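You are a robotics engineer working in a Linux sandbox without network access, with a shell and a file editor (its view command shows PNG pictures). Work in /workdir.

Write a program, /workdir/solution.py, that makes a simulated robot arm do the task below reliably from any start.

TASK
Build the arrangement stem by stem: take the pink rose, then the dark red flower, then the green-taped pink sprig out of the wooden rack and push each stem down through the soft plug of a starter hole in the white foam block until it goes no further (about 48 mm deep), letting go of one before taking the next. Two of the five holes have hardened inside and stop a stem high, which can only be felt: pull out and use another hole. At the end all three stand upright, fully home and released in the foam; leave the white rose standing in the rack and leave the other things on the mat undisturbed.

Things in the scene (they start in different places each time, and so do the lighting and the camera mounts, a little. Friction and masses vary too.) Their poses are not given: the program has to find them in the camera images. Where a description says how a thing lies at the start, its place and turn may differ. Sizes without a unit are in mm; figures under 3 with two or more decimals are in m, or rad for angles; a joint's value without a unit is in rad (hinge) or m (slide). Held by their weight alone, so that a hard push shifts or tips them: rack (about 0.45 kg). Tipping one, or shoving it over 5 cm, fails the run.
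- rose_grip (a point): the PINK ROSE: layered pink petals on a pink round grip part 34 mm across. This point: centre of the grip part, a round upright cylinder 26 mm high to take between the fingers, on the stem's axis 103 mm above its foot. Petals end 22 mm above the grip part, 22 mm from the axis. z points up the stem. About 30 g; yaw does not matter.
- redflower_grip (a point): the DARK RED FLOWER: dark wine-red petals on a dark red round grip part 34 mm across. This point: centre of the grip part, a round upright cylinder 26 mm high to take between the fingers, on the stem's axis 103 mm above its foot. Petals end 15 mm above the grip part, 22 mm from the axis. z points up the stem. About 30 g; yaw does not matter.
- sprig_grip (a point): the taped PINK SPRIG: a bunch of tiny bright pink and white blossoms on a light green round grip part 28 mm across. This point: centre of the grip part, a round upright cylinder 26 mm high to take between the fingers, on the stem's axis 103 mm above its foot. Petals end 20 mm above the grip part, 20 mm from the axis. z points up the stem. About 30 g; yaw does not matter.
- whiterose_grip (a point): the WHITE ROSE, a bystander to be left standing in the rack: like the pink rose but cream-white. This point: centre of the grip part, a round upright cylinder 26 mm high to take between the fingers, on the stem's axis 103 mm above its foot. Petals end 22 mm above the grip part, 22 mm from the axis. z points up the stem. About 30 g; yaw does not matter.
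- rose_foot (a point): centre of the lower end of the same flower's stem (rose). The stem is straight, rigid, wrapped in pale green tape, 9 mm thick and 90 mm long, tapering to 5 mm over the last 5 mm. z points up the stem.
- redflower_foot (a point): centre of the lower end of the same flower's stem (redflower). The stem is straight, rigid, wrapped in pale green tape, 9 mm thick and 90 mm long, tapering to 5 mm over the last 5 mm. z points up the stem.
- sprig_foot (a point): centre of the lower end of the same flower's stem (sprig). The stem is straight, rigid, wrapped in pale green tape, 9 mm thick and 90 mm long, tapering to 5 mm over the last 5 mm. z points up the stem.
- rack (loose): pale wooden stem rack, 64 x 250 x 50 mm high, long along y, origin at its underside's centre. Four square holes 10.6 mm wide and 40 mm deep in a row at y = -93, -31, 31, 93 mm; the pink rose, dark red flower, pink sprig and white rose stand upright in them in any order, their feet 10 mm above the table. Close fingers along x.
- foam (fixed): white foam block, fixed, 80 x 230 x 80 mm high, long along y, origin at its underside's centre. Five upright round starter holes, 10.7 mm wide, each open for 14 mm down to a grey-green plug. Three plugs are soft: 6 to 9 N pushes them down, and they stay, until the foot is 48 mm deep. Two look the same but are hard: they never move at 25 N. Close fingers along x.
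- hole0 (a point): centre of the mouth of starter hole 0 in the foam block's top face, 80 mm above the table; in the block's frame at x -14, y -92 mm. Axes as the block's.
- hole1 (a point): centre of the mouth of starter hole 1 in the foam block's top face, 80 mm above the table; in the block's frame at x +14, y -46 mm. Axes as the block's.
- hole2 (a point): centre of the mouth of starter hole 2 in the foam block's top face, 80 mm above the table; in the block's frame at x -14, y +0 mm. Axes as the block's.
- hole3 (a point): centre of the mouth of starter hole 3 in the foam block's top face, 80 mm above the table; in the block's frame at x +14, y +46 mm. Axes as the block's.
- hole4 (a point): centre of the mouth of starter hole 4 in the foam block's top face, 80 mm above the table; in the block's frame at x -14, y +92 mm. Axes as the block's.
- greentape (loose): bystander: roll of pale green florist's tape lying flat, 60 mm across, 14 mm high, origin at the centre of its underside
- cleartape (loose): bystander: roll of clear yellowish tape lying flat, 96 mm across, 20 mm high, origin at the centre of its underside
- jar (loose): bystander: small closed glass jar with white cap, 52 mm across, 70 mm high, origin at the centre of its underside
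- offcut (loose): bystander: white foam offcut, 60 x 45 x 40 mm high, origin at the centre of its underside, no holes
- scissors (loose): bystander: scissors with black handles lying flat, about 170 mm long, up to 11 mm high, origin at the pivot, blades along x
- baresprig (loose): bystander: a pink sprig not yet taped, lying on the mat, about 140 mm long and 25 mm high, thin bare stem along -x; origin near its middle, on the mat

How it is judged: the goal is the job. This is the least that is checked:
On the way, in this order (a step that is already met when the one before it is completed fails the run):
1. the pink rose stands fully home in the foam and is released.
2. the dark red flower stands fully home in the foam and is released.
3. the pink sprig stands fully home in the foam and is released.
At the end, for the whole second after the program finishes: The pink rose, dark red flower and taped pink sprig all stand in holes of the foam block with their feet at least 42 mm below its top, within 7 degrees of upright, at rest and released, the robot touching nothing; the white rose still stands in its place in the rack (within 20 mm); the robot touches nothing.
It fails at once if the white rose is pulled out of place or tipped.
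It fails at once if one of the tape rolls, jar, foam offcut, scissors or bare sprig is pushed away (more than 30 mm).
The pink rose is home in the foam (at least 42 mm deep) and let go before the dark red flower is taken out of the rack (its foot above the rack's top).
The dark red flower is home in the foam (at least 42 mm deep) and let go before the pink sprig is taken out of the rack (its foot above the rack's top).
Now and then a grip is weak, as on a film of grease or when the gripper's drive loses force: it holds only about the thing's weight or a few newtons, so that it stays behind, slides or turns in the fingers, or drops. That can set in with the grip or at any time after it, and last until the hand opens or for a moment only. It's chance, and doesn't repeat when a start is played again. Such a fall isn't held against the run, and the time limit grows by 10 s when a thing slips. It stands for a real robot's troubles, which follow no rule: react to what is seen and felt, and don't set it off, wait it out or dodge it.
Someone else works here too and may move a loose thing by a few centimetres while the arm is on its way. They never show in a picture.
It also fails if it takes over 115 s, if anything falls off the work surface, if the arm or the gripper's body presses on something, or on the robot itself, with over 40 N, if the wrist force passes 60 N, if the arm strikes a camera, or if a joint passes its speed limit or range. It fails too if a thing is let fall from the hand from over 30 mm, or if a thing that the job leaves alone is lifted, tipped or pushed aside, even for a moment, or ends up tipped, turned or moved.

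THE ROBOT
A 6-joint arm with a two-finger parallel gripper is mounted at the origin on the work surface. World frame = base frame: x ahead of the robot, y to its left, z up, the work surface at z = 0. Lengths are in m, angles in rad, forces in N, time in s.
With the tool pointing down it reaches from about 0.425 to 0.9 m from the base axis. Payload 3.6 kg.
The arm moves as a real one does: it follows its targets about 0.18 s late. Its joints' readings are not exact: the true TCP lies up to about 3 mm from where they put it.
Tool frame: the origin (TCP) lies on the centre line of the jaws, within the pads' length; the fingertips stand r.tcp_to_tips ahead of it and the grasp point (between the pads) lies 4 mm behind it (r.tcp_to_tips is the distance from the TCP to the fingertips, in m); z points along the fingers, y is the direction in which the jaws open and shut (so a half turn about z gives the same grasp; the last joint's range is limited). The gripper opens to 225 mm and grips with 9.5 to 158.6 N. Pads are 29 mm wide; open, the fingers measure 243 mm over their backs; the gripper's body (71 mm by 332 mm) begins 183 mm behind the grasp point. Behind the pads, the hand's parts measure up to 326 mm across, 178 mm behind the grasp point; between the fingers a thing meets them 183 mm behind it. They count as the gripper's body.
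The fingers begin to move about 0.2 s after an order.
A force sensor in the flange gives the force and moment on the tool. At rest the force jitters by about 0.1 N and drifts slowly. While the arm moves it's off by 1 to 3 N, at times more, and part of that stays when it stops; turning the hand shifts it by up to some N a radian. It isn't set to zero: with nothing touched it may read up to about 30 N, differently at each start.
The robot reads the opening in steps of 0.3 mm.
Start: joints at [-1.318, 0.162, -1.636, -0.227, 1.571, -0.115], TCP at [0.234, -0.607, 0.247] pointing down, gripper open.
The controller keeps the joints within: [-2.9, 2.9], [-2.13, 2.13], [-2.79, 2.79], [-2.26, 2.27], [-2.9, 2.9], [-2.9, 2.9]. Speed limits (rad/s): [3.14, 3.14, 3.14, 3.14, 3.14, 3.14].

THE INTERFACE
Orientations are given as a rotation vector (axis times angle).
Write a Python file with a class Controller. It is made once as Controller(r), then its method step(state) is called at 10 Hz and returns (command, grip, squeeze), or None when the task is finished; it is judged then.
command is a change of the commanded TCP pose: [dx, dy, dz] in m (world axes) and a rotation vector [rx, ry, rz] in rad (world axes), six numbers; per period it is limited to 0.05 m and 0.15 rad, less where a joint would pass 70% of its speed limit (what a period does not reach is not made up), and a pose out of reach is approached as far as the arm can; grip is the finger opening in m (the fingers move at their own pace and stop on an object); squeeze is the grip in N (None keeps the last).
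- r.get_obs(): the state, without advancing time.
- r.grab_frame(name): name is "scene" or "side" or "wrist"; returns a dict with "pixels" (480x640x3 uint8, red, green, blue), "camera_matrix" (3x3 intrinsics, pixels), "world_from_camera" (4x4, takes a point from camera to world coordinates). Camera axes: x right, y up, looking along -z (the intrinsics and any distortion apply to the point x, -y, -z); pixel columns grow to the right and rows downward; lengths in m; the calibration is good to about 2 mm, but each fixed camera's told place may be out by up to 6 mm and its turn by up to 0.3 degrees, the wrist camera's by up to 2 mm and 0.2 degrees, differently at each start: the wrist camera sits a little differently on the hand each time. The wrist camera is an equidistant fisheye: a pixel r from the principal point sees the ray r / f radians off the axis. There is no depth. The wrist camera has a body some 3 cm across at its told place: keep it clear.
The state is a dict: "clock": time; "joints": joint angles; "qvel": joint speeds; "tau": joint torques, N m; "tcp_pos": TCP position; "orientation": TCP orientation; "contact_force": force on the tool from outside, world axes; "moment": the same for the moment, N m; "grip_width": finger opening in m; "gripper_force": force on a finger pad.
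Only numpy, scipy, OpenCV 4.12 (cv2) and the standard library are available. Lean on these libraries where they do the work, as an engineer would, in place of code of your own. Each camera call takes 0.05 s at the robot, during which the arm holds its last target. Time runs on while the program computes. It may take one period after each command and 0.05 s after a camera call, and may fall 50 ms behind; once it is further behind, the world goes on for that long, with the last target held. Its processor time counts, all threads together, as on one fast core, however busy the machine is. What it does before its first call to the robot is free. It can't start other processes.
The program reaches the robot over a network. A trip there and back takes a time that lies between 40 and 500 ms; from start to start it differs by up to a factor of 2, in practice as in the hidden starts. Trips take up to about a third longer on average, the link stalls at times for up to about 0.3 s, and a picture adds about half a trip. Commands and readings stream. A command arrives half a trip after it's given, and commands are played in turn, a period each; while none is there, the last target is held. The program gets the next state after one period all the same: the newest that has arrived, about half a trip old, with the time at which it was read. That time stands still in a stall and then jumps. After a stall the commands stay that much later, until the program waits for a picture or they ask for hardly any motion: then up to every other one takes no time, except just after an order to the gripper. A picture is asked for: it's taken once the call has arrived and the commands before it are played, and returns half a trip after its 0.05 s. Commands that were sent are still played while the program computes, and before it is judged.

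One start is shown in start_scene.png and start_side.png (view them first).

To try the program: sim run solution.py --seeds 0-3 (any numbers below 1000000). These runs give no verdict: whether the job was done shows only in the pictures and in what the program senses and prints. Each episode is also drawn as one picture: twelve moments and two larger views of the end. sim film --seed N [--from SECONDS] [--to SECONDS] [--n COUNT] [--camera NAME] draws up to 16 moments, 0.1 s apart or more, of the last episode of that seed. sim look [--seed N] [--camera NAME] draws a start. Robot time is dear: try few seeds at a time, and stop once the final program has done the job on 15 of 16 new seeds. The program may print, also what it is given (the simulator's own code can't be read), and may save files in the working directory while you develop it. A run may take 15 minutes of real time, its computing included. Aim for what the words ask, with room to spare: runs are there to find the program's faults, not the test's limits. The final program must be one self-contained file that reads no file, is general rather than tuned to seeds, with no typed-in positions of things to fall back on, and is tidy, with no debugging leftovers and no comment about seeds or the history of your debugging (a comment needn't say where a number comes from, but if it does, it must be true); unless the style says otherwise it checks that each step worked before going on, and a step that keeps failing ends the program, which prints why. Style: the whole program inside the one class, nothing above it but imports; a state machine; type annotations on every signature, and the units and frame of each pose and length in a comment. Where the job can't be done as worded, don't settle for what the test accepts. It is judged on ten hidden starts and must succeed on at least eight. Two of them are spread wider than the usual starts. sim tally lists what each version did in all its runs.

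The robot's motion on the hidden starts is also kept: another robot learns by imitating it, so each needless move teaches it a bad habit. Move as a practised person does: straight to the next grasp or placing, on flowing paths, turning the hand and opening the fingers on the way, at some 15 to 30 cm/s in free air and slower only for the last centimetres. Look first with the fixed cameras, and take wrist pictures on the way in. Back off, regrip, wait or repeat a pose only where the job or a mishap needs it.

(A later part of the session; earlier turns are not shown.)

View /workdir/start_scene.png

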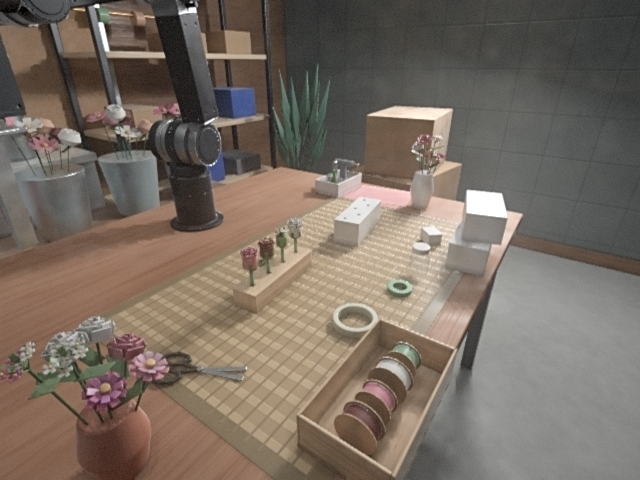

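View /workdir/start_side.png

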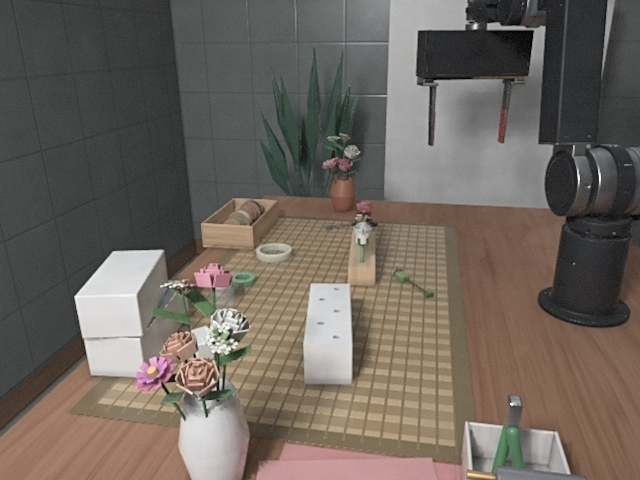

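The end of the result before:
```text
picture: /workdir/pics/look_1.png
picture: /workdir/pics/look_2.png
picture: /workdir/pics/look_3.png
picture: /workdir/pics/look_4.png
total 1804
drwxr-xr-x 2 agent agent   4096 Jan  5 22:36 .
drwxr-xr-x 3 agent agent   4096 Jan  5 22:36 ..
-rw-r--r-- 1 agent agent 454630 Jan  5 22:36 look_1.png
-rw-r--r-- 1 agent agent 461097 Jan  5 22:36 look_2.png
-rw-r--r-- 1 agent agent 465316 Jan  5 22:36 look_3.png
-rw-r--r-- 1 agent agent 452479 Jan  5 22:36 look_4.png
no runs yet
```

```bash
cd /workdir; python3 -c "
import cv2,numpy as np
a=[cv2.imread(f'pics/look_{i}.png') for i in (1,2,3,4)]
cv2.imwrite('m.png',np.vstack([np.hstack(a[:2]),np.hstack(a[2:])]))"
```

View /workdir/m.png

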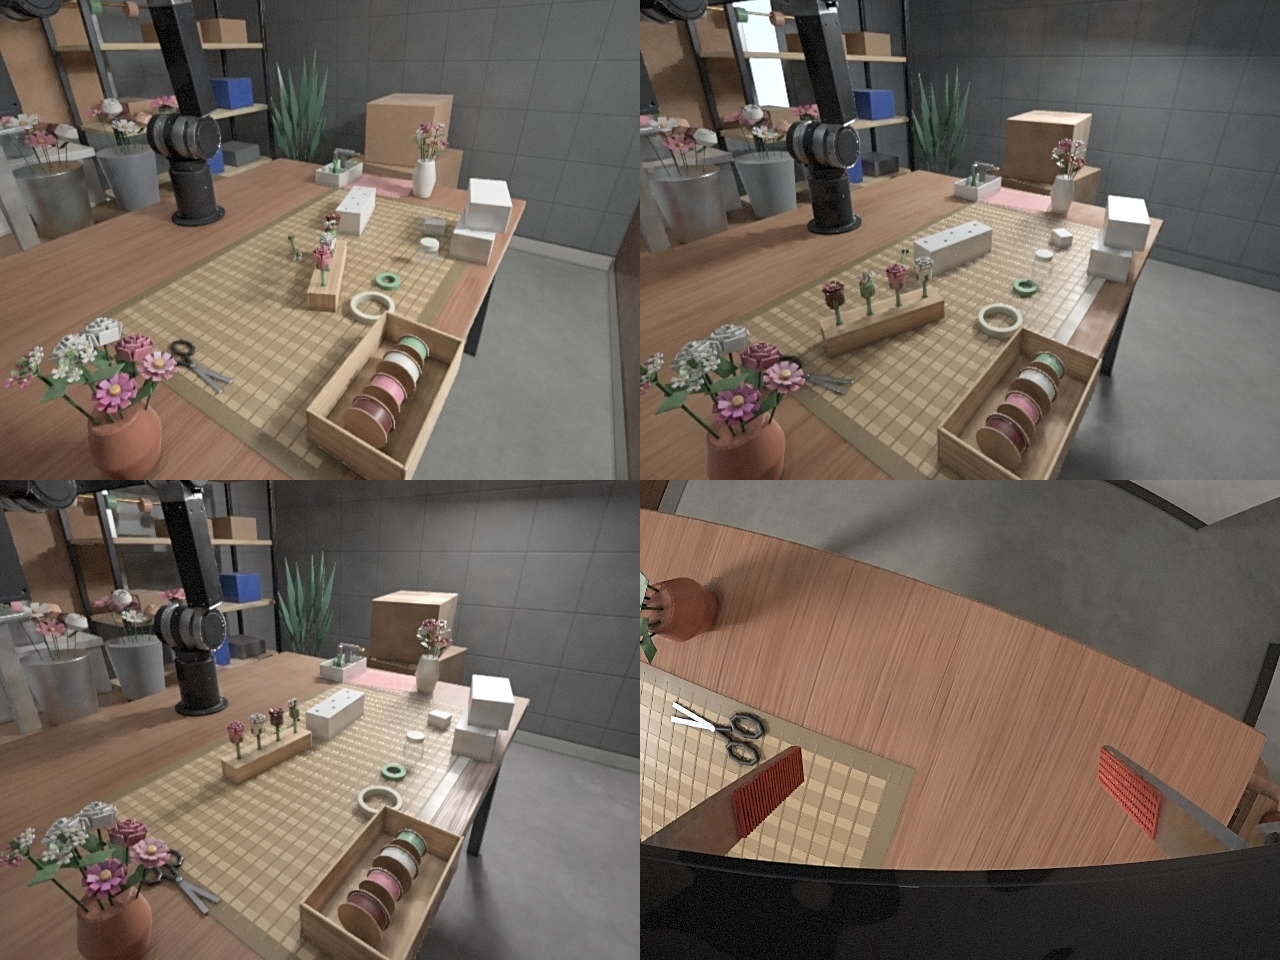

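```bash
cd /workdir; mkdir -p data; cat > probe.py <<'E'
import numpy as np, pickle, time, os
class Controller:
    def __init__(s,r):
        s.r=r
    def step(s,st):
        r=s.r
        np.set_printoptions(precision=4,suppress=True)
        print(st, r.tcp_to_tips, [a for a in dir(r) if not a.startswith('_')])
        d={'st':st}
        for n in ('scene','side','wrist'):
            f=r.grab_frame(n); d[n]=f
            print(n,{k:v for k,v in f.items() if k!='pixels'}, r.get_obs()['clock'])
        pickle.dump(d,open('data/p_%d.pkl'%int(d['scene']['pixels'].sum()),'wb'))
        print(int(d['scene']['pixels'].sum()))
        return None
E
sim run probe.py --seeds 0-1; ls data
```

```text
seed 0: ran (2.03 s)
  peaks (forces smoothed over 0.04 s; joint_speed as a share of its limit): {'wrist_N': 0.3, 'joint_speed': 0.0}
  printed:
    {'clock': 0.0, 'joints': array([-1.3183,  0.1618, -1.6363, -0.2264,  1.5708, -0.1154]), 'qvel': array([ 0.0007, -0.0004, -0.0016, -0.0005, -0.0014, -0.0002]), 'tau': array([  0.0054, -50.9421,  40.7897, -11.0729,   0.0038,   0.0025]), 'tcp_pos': array([ 0.2336, -0.6063,  0.2461]), 'orientation': array([-2.5898,  1.7774,  0.001 ]), 'contact_force': array([  6.8455,  13.2329, -22.17  ]), 'moment': array([ 0.4365, -0.0207,  0.124 ]), 'gripper_force': 0.0, 'grip_width': 0.224924} 0.008 ['Unreachable', 'get_obs', 'grab_frame', 'tcp_to_tips']
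    scene {'camera_matrix': array([[358.7453,   0.    , 320.3502],
           [  0.    , 358.7453, 238.1973],
           [  0.    ,   0.    ,   1.    ]]), 'world_from_camera': array([[ 0.8075, -0.2621,  0.5285,  1.0466],
           [ 0.5899,  0.3515, -0.727 , -0.7399],
           [ 0.0048,  0.8988,  0.4384,  0.5136],
           [ 0.    ,  0.    ,  0.    ,  1.    ]])} 0.1833
    side {'camera_matrix': array([[528.0379,   0.    , 331.9018],
           [  0.    , 528.0379, 239.909 ],
           [  0.    ,   0.    ,   1.    ]]), 'world_from_camera': array([[-0.987 ,  0.0532, -0.1519,  0.3551],
           [-0.1608, -0.3542,  0.9212,  1.1198],
           [-0.0048,  0.9336,  0.3582,  0.5357],
           [ 0.    ,  0.    ,  0.    ,  1.    ]])} 0.425
    wrist {'camera_matrix': array([[419.157 ,   0.    , 320.4201],
           [  0.    , 419.157 , 251.1661],
           [  0.    ,   0.    ,   1.    ]]), 'world_from_camera': array([[-0.9334,  0.3507,  0.0766,  0.2593],
           [-0.3589, -0.9114, -0.2015, -0.6919],
           [-0.0008, -0.2155,  0.9765,  0.5324],
           [ 0.    ,  0.    ,  0.    ,  1.    ]])} 0.6667
    94728226
seed 1: ran (2.36 s)
  peaks (forces smoothed over 0.04 s; joint_speed as a share of its limit): {'wrist_N': 0.3, 'joint_speed': 0.0}
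  printed:
    {'clock': 0.0, 'joints': array([-1.3183,  0.1619, -1.6363, -0.2264,  1.5708, -0.1153]), 'qvel': array([-0.0005,  0.0004, -0.0014,  0.0001,  0.0019,  0.0013]), 'tau': array([  0.0068, -50.9503,  40.7928, -11.072 ,   0.0107,   0.0058]), 'tcp_pos': array([ 0.2337, -0.6063,  0.246 ]), 'orientation': array([-2.5897,  1.7774,  0.0011]), 'contact_force': array([  1.9915, -12.5613,  -5.7154]), 'moment': array([0.046 , 0.0061, 0.0246]), 'gripper_force': 0.0, 'grip_width': 0.224924} 0.008 ['Unreachable', 'get_obs', 'grab_frame', 'tcp_to_tips']
    scene {'camera_matrix': array([[358.7453,   0.    , 320.3502],
           [  0.    , 358.7453, 238.1973],
           [  0.    ,   0.    ,   1.    ]]), 'world_from_camera': array([[ 0.8258, -0.2501,  0.5055,  1.0308],
           [ 0.5637,  0.3933, -0.7263, -0.7191],
           [-0.0172,  0.8847,  0.4658,  0.5141],
           [ 0.    ,  0.    ,  0.    ,  1.    ]])} 0.2583
    side {'camera_matrix': array([[528.0379,   0.    , 331.9018],
           [  0.    , 528.0379, 239.909 ],
           [  0.    ,   0.    ,   1.    ]]), 'world_from_camera': array([[-0.991 ,  0.0441, -0.1263,  0.3715],
           [-0.1338, -0.3451,  0.929 ,  1.1172],
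           [-0.0026,  0.9375,  0.3479,  0.5315],
           [ 0.    ,  0.    ,  0.    ,  1.    ]])} 0.6083
    wrist {'camera_matrix': array([[419.157 ,   0.    , 320.4201],
           [  0.    , 419.157 , 251.1661],
           [  0.    ,   0.    ,   1.    ]]), 'world_from_camera': array([[-0.9334,  0.3507,  0.0766,  0.2593],
           [-0.3589, -0.9114, -0.2015, -0.6919],
           [-0.0008, -0.2155,  0.9765,  0.5324],
           [ 0.    ,  0.    ,  0.    ,  1.    ]])} 0.9583
    99125217
2 run
p_94728226.pkl
p_99125217.pkl
```

```bash
cd /workdir; mv data/p_94728226.pkl data/p0.pkl; mv data/p_99125217.pkl data/p1.pkl; cat > probe.py <<'E'
import numpy as np, pickle
from scipy.spatial.transform import Rotation as R
class Controller:
    def __init__(s,r):
        s.r=r; s.g=s.run()
    def step(s,st):
        s.st=st
        return next(s.g,None)
    def run(s):
        r=s.r
        d={'st':s.st,'w':[],'log':[]}
        for n in ('scene','side'):
            d[n]=r.grab_frame(n)
        p=s.st['tcp_pos'].copy(); q=R.from_rotvec(s.st['orientation'])
        qt=R.from_matrix([[0,-1,0],[-1,0,0],[0,0,-1]])
        for tgt,n,g in (((.53,-.17,.25),25,.07),((.5,.18,.25),18,.034)):
            dp=np.array(tgt)-p; dr=(qt*q.inv()).as_rotvec()
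            u=np.diff((1-np.cos(np.linspace(0,np.pi,n+1)))/2)
            for k in u:
                p=p+k*dp
                d['log'].append((p,s.st))
                yield np.r_[dp*k,dr*k],g,None
            q=qt
            d['w'].append((r.grab_frame('wrist'),r.get_obs()))
        k=int(d['scene']['pixels'].sum())
        pickle.dump(d,open('data/p_%d.pkl'%k,'wb'))
        print('KEY',k)
E
cat > ren.py <<'E'
import sys,re,os
pre=sys.argv[1]
for l in sys.stdin:
    print(l,end='')
    m=re.match(r'seed (\d+)',l)
    if m: s=m[1]
    m=re.search(r'KEY (\d+)',l)
    if m and os.path.exists(f'data/p_{m[1]}.pkl'): os.rename(f'data/p_{m[1]}.pkl',f'data/{pre}{s}.pkl')
E
sim run probe.py --seeds 2-9 >o.txt; python3 ren.py p <o.txt; python3 -c "
import cv2,numpy as np,pickle
for k,ss in enumerate(((2,3,4,5),(6,7,8,9))):
  rows=[]
  for i in ss:
    d=pickle.load(open(f'data/p{i}.pkl','rb'))
    rows.append(np.hstack([d['side']['pixels']]+[w[0]['pixels'] for w in d['w']])[:420])
  cv2.imwrite(f'm{k}.png',np.vstack(rows)[...,::-1])"
```

View /workdir/m0.png

View /workdir/m1.png

```text
seed 2: ran (6.81 s)
  peaks (forces smoothed over 0.04 s; joint_speed as a share of its limit): {'wrist_N': 2.23, 'joint_speed': 0.26}
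  printed:
    KEY 94215467
seed 3: ran (6.74 s)
  peaks (forces smoothed over 0.04 s; joint_speed as a share of its limit): {'wrist_N': 2.19, 'joint_speed': 0.26}
  printed:
    KEY 97338934
seed 4: ran (6.85 s)
  peaks (forces smoothed over 0.04 s; joint_speed as a share of its limit): {'wrist_N': 3.72, 'joint_speed': 0.26}
  printed:
    KEY 70405462
seed 5: ran (6.87 s)
  peaks (forces smoothed over 0.04 s; joint_speed as a share of its limit): {'wrist_N': 2.01, 'joint_speed': 0.26}
  printed:
    KEY 106578706
seed 6: ran (6.69 s)
  peaks (forces smoothed over 0.04 s; joint_speed as a share of its limit): {'wrist_N': 2.19, 'joint_speed': 0.26}
  printed:
    KEY 90298751
seed 7: ran (7.07 s)
  peaks (forces smoothed over 0.04 s; joint_speed as a share of its limit): {'wrist_N': 2.14, 'joint_speed': 0.26}
  printed:
    KEY 93358912
seed 8: ran (7.48 s)
  peaks (forces smoothed over 0.04 s; joint_speed as a share of its limit): {'wrist_N': 4.75, 'joint_speed': 0.25}
  printed:
    KEY 102206070
seed 9: ran (7.26 s)
  peaks (forces smoothed over 0.04 s; joint_speed as a share of its limit): {'wrist_N': 2.15, 'joint_speed': 0.26}
  printed:
    KEY 68415305
seed 2 drawn, picture: /workdir/pics/film_10_2.png
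seed 3 drawn, picture: /workdir/pics/film_10_3.png
seed 4 drawn, picture: /workdir/pics/film_10_4.png
seed 5 drawn, picture: /workdir/pics/film_10_5.png
seed 6 drawn, picture: /workdir/pics/film_10_6.png
seed 7 drawn, picture: /workdir/pics/film_10_7.png
seed 8 drawn, picture: /workdir/pics/film_10_8.png
seed 9 drawn, picture: /workdir/pics/film_10_9.png
8 run
```

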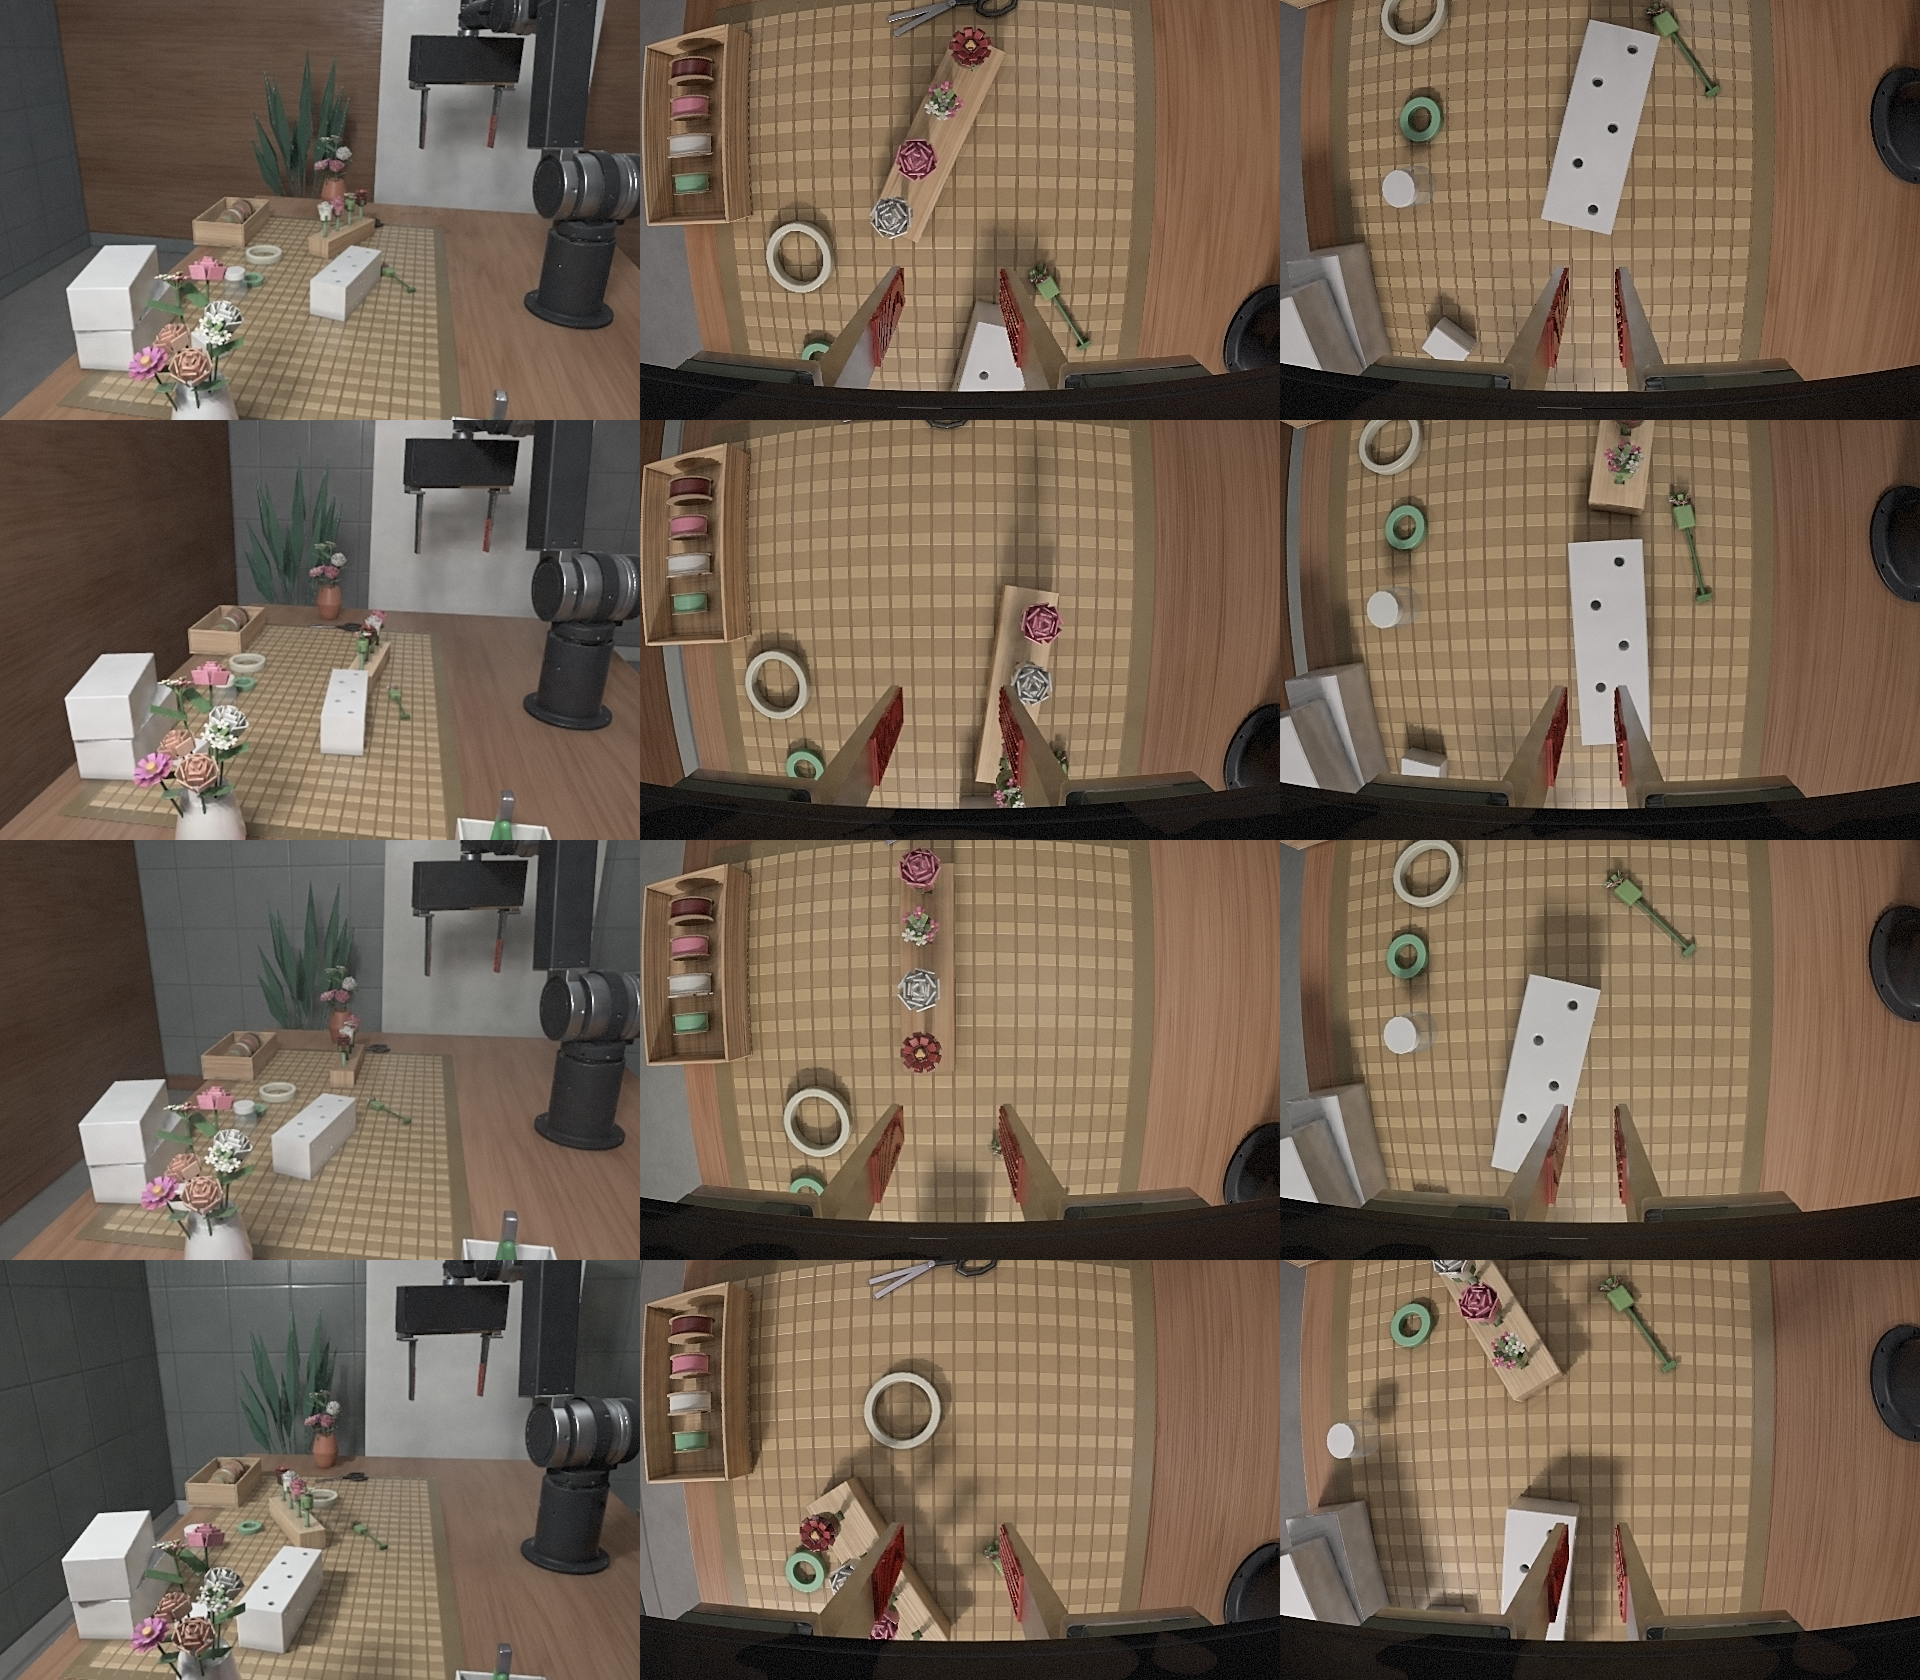

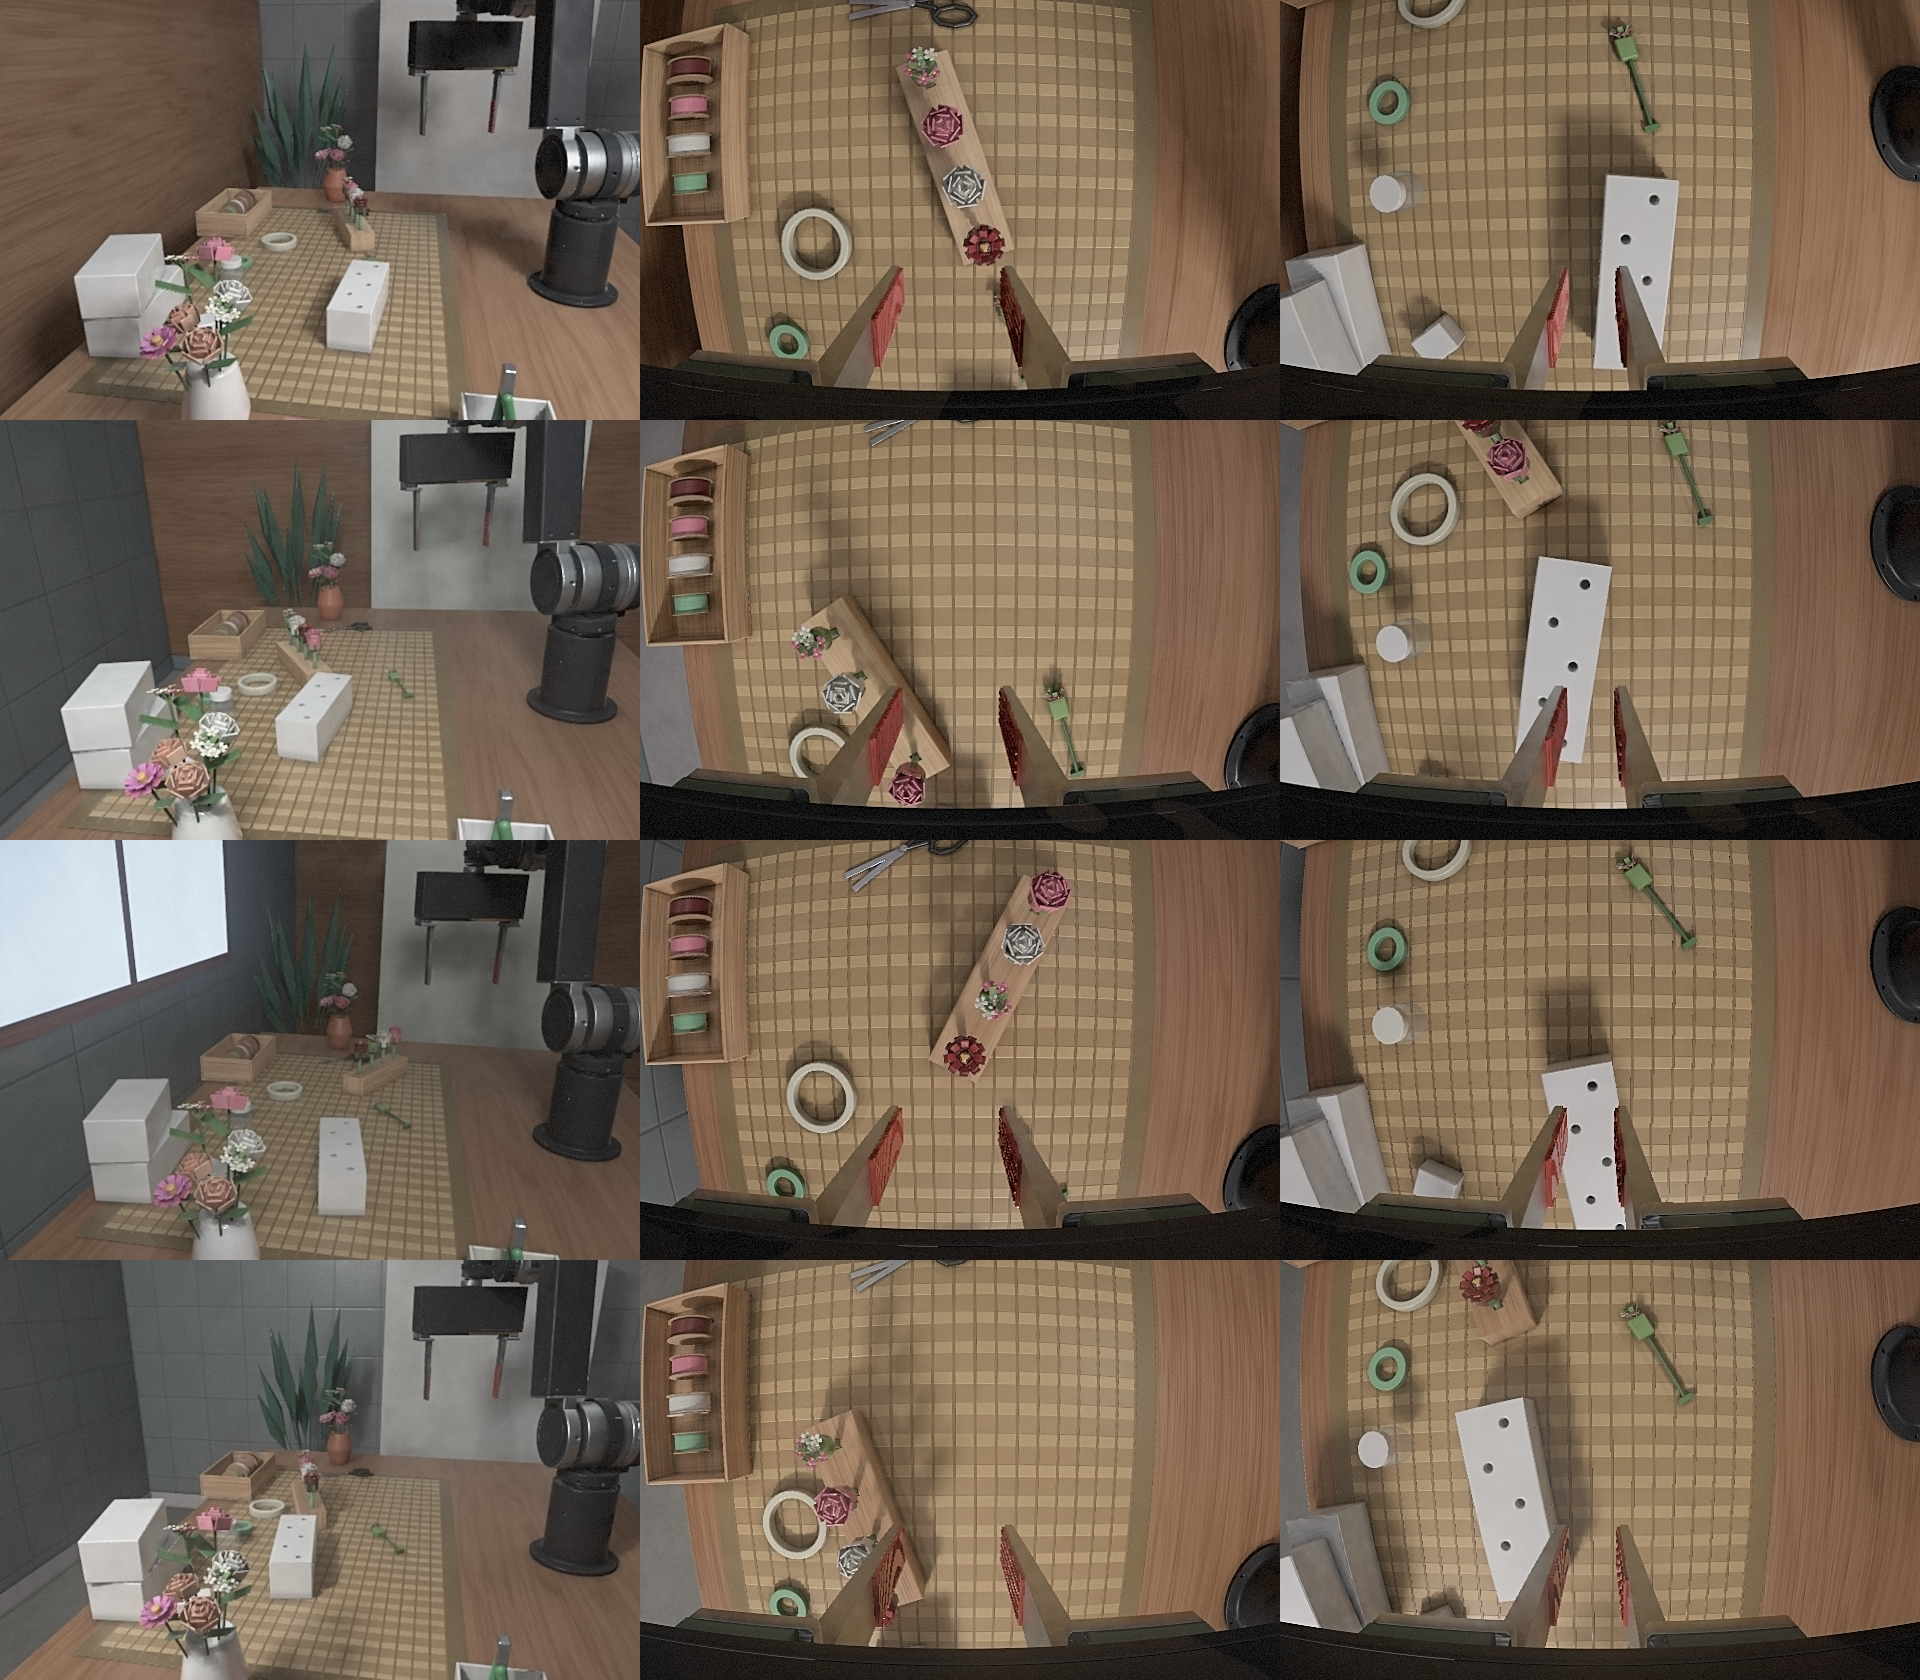

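```bash
cd /workdir; cat > v.py <<'E'
import cv2,numpy as np,pickle
from scipy.spatial.transform import Rotation as R
np.set_printoptions(precision=4,suppress=True,linewidth=150)
D=[pickle.load(open(f'data/p{i}.pkl','rb')) for i in range(10)]
t=[cv2.resize(d['scene']['pixels'][170:370,150:450],None,fx=2.1,fy=2.1,interpolation=cv2.INTER_CUBIC) for d in D[1:]]
cv2.imwrite('m0.png',np.vstack([np.hstack(t[i:i+3]) for i in (0,3,6)])[...,::-1])
t=[cv2.resize(D[i]['w'][0][0]['pixels'][10:370,220:440],None,fx=3,fy=3,interpolation=cv2.INTER_CUBIC) for i in (2,6,8)]
cv2.imwrite('m1.png',np.hstack(t)[...,::-1])
for d in D[:2]:
    T=np.eye(4);T[:3,:3]=R.from_rotvec(d['st']['orientation']).as_matrix();T[:3,3]=d['st']['tcp_pos']
    X=np.linalg.inv(T)@d['wrist']['world_from_camera'];print(X)
for d in D[2:]:
    for f,o in d['w']: print((f['world_from_camera']@np.linalg.inv(X))[:3,3],o['tcp_pos'],o['clock'],o['joints'])
for p,s in D[8]['log']: print(s['clock'],p,s['tcp_pos'],s['contact_force'],s['grip_width'])
E
python3 v.py
```

View /workdir/m0.png

View /workdir/m1.png

```text
[[-0.0007  0.9767  0.2147  0.0889]
 [ 1.      0.0005  0.0008  0.0068]
 [ 0.0007  0.2147 -0.9767 -0.2864]
 [ 0.      0.      0.      1.    ]]
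[[-0.0007  0.9767  0.2146  0.0889]
 [ 1.      0.0005  0.0008  0.0068]
 [ 0.0007  0.2146 -0.9767 -0.2864]
 [ 0.      0.      0.      1.    ]]
[ 0.5247 -0.1761  0.2512] [ 0.5285 -0.1715  0.251 ] 3.3167 [-0.4489 -0.0627 -1.8631 -0.2325  1.5708  1.12  ]
[0.4966 0.1689 0.2487] [0.4979 0.1763 0.2496] 5.425 [ 0.199  -0.1229 -1.9156 -0.2182  1.5699  1.7694]
[ 0.5247 -0.1761  0.2512] [ 0.5285 -0.1715  0.251 ] 3.2833 [-0.4488 -0.0628 -1.8631 -0.2324  1.5708  1.12  ]
[0.4965 0.1689 0.2487] [0.4979 0.1763 0.2495] 5.3667 [ 0.1989 -0.1228 -1.9156 -0.218   1.5698  1.7694]
[ 0.5247 -0.1761  0.2512] [ 0.5283 -0.1719  0.2511] 3.2333 [-0.4496 -0.0633 -1.8636 -0.2327  1.5708  1.1189]
[0.4963 0.1683 0.2484] [0.4978 0.1759 0.2494] 5.4833 [ 0.1987 -0.1231 -1.916  -0.2181  1.5692  1.7695]
[ 0.5246 -0.1761  0.2512] [ 0.5286 -0.1714  0.2509] 3.35 [-0.4486 -0.0625 -1.8628 -0.2324  1.5708  1.1205]
[0.4964 0.1689 0.2486] [0.4979 0.1766 0.2496] 5.4917 [ 0.1994 -0.1227 -1.9155 -0.2183  1.5699  1.77  ]
[ 0.5247 -0.1761  0.2512] [ 0.5284 -0.1717  0.251 ] 3.2417 [-0.4492 -0.063  -1.8634 -0.2327  1.5708  1.1195]
[0.4968 0.1692 0.2487] [0.4982 0.1767 0.2496] 5.325 [ 0.1995 -0.1221 -1.915  -0.2186  1.57    1.7699]
[ 0.5247 -0.1761  0.2512] [ 0.5288 -0.1711  0.2509] 3.4917 [-0.4479 -0.0619 -1.8623 -0.2321  1.5708  1.1214]
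[0.4965 0.1689 0.2487] [0.4982 0.1773 0.2497] 5.6583 [ 0.2006 -0.1218 -1.9146 -0.2187  1.5699  1.7712]
[ 0.524  -0.1759  0.2506] [ 0.5289 -0.1711  0.2509] 3.825 [-0.4478 -0.0616 -1.8619 -0.2318  1.5708  1.1217]
[0.4965 0.1689 0.2487] [0.4983 0.1774 0.2498] 6.0667 [ 0.201  -0.1216 -1.9143 -0.2187  1.5697  1.7715]
[ 0.5247 -0.1761  0.2512] [ 0.5291 -0.1709  0.2508] 3.625 [-0.4475 -0.0615 -1.862  -0.2321  1.5708  1.1221]
[0.4965 0.1689 0.2486] [0.4982 0.1773 0.2496] 5.8333 [ 0.2006 -0.1218 -1.9148 -0.2189  1.5698  1.7712]
0.0 [ 0.2348 -0.6045  0.246 ] [ 0.2337 -0.6062  0.246 ] [-0.2543  0.6812 11.144 ] 0.224924
0.825 [ 0.2383 -0.5994  0.2461] [ 0.2337 -0.6063  0.246 ] [-0.0239  0.5058 11.4553] 0.224924
0.925 [ 0.2441 -0.5909  0.2461] [ 0.2337 -0.6063  0.246 ] [-0.0675  0.7363 11.3198] 0.224924
1.025 [ 0.252  -0.5793  0.2462] [ 0.2337 -0.6063  0.246 ] [-0.0515  0.6073 11.3691] 0.224924
1.1167 [ 0.262  -0.5646  0.2464] [ 0.2337 -0.6062  0.246 ] [-0.0357  0.461  11.5034] 0.224924
1.2333 [ 0.2738 -0.5471  0.2465] [ 0.2347 -0.6051  0.2461] [-0.3884 -0.4405 11.1578] 0.22104600000000002
1.3333 [ 0.2874 -0.5271  0.2467] [ 0.2381 -0.5992  0.2456] [ 0.1891 -0.7887 11.7994] 0.20913500000000002
1.4333 [ 0.3024 -0.505   0.2469] [ 0.244  -0.5902  0.2457] [-2.1268 -0.2973 11.027 ] 0.195839
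1.5333 [ 0.3187 -0.481   0.2471] [ 0.2523 -0.579   0.2464] [-0.8614  0.7576 11.052 ] 0.182266
1.6333 [ 0.336  -0.4555  0.2474] [ 0.2623 -0.5646  0.2468] [-1.0216 -0.9141 10.9427] 0.16897
1.7333 [ 0.3541 -0.429   0.2476] [ 0.2741 -0.5476  0.2471] [-0.7482  0.0165 10.8013] 0.155397
1.825 [ 0.3725 -0.4018  0.2479] [ 0.2864 -0.5298  0.2473] [-2.2569  1.0799 12.0721] 0.142932
1.925 [ 0.3911 -0.3744  0.2481] [ 0.3012 -0.5082  0.2476] [-0.2066  1.4073 10.4303] 0.129359
2.025 [ 0.4096 -0.3472  0.2484] [ 0.3173 -0.4848  0.2479] [-1.4349  1.2114 10.4008] 0.116063
2.1333 [ 0.4276 -0.3207  0.2486] [ 0.336  -0.4582  0.2484] [-0.8106  1.9225 10.8551] 0.101382
2.2 [ 0.4449 -0.2952  0.2489] [ 0.3476 -0.4419  0.2488] [-0.7463  0.5006 11.867 ] 0.092241
2.2 [ 0.4612 -0.2712  0.2491] [ 0.3476 -0.4419  0.2488] [-0.7463  0.5006 11.867 ] 0.092241
2.2 [ 0.4763 -0.2491  0.2493] [ 0.3476 -0.4419  0.2488] [-0.7463  0.5006 11.867 ] 0.092241
2.5333 [ 0.4898 -0.2291  0.2495] [ 0.4041 -0.3622  0.2511] [ 2.1007  5.5259 11.6255] 0.070081
2.6333 [ 0.5017 -0.2117  0.2496] [ 0.4094 -0.3528  0.2507] [-2.5601 -1.7157  9.8127] 0.070081
2.7333 [ 0.5117 -0.197   0.2498] [ 0.4181 -0.3393  0.2503] [-5.4716 -0.3906 10.2195] 0.070081
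2.8333 [ 0.5196 -0.1853  0.2499] [ 0.4325 -0.3187  0.2505] [-0.7238 -0.967  11.5812] 0.070081
2.925 [ 0.5253 -0.1769  0.2499] [ 0.447  -0.2973  0.2506] [-0.9659  1.5557  9.7864] 0.070081
3.0333 [ 0.5288 -0.1717  0.25  ] [ 0.4631 -0.2714  0.2505] [-3.3866  1.4382 11.9771] 0.070081
3.125 [ 0.53 -0.17  0.25] [ 0.4749 -0.2502  0.2502] [-2.7442  0.8892 10.9044] 0.070081
3.2333 [ 0.5298 -0.1673  0.25  ] [ 0.4884 -0.2283  0.2499] [-1.4642  3.2608 10.1471] 0.070081
3.9333 [ 0.5291 -0.1594  0.25  ] [ 0.5297 -0.1703  0.2506] [-1.5525  2.2659 11.15  ] 0.070081
4.0333 [ 0.528  -0.1466  0.25  ] [ 0.53   -0.1701  0.2506] [-2.0216  2.3873 11.5436] 0.070081
4.1417 [ 0.5265 -0.1291  0.25  ] [ 0.5301 -0.1701  0.2505] [-1.9363  2.3407 11.4038] 0.070081
4.225 [ 0.5246 -0.1075  0.25  ] [ 0.5301 -0.1698  0.2505] [-2.2581  2.0058 11.6267] 0.070081
4.3333 [ 0.5225 -0.0825  0.25  ] [ 0.5308 -0.1672  0.2504] [-1.7226  1.6628 10.9853] 0.067034
4.4417 [ 0.5201 -0.0549  0.25  ] [ 0.532  -0.1601  0.2514] [-0.7478 -0.1341 12.7609] 0.054292
4.5333 [ 0.5176 -0.0254  0.25  ] [ 0.5307 -0.1489  0.2514] [-1.6837  1.5876 11.8941] 0.042104
4.6333 [0.515 0.005 0.25 ] [ 0.5285 -0.1321  0.251 ] [-1.2611  1.2534 11.7032] 0.034902
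4.7417 [0.5124 0.0354 0.25  ] [ 0.5264 -0.1096  0.2511] [-0.842   1.5894  9.8886] 0.034071000000000004
4.8417 [0.5099 0.0649 0.25  ] [ 0.5245 -0.0856  0.2512] [-0.6371  3.9637 13.26  ] 0.034071000000000004
4.9417 [0.5075 0.0925 0.25  ] [ 0.5224 -0.0599  0.2512] [-2.5433  3.3301 12.2693] 0.034071000000000004
5.0333 [0.5054 0.1175 0.25  ] [ 0.5204 -0.0343  0.2513] [-2.2756  0.809  11.7786] 0.034071000000000004
5.1333 [0.5035 0.1391 0.25  ] [ 0.5179 -0.005   0.2512] [-2.984   1.7293 10.6831] 0.034071000000000004
5.2417 [0.502  0.1566 0.25  ] [0.5152 0.0275 0.2513] [-1.2837  2.6811 10.7417] 0.034071000000000004
5.3417 [0.5009 0.1694 0.25  ] [0.5125 0.0567 0.2513] [-2.7082  2.5446 10.8582] 0.034071000000000004
5.4417 [0.5002 0.1773 0.25  ] [0.5086 0.0843 0.2512] [-0.8861  2.1229 10.6769] 0.034071000000000004
5.5333 [0.5  0.18 0.25] [0.5042 0.1074 0.2502] [-2.3975  1.4784 10.7611] 0.034071000000000004
```

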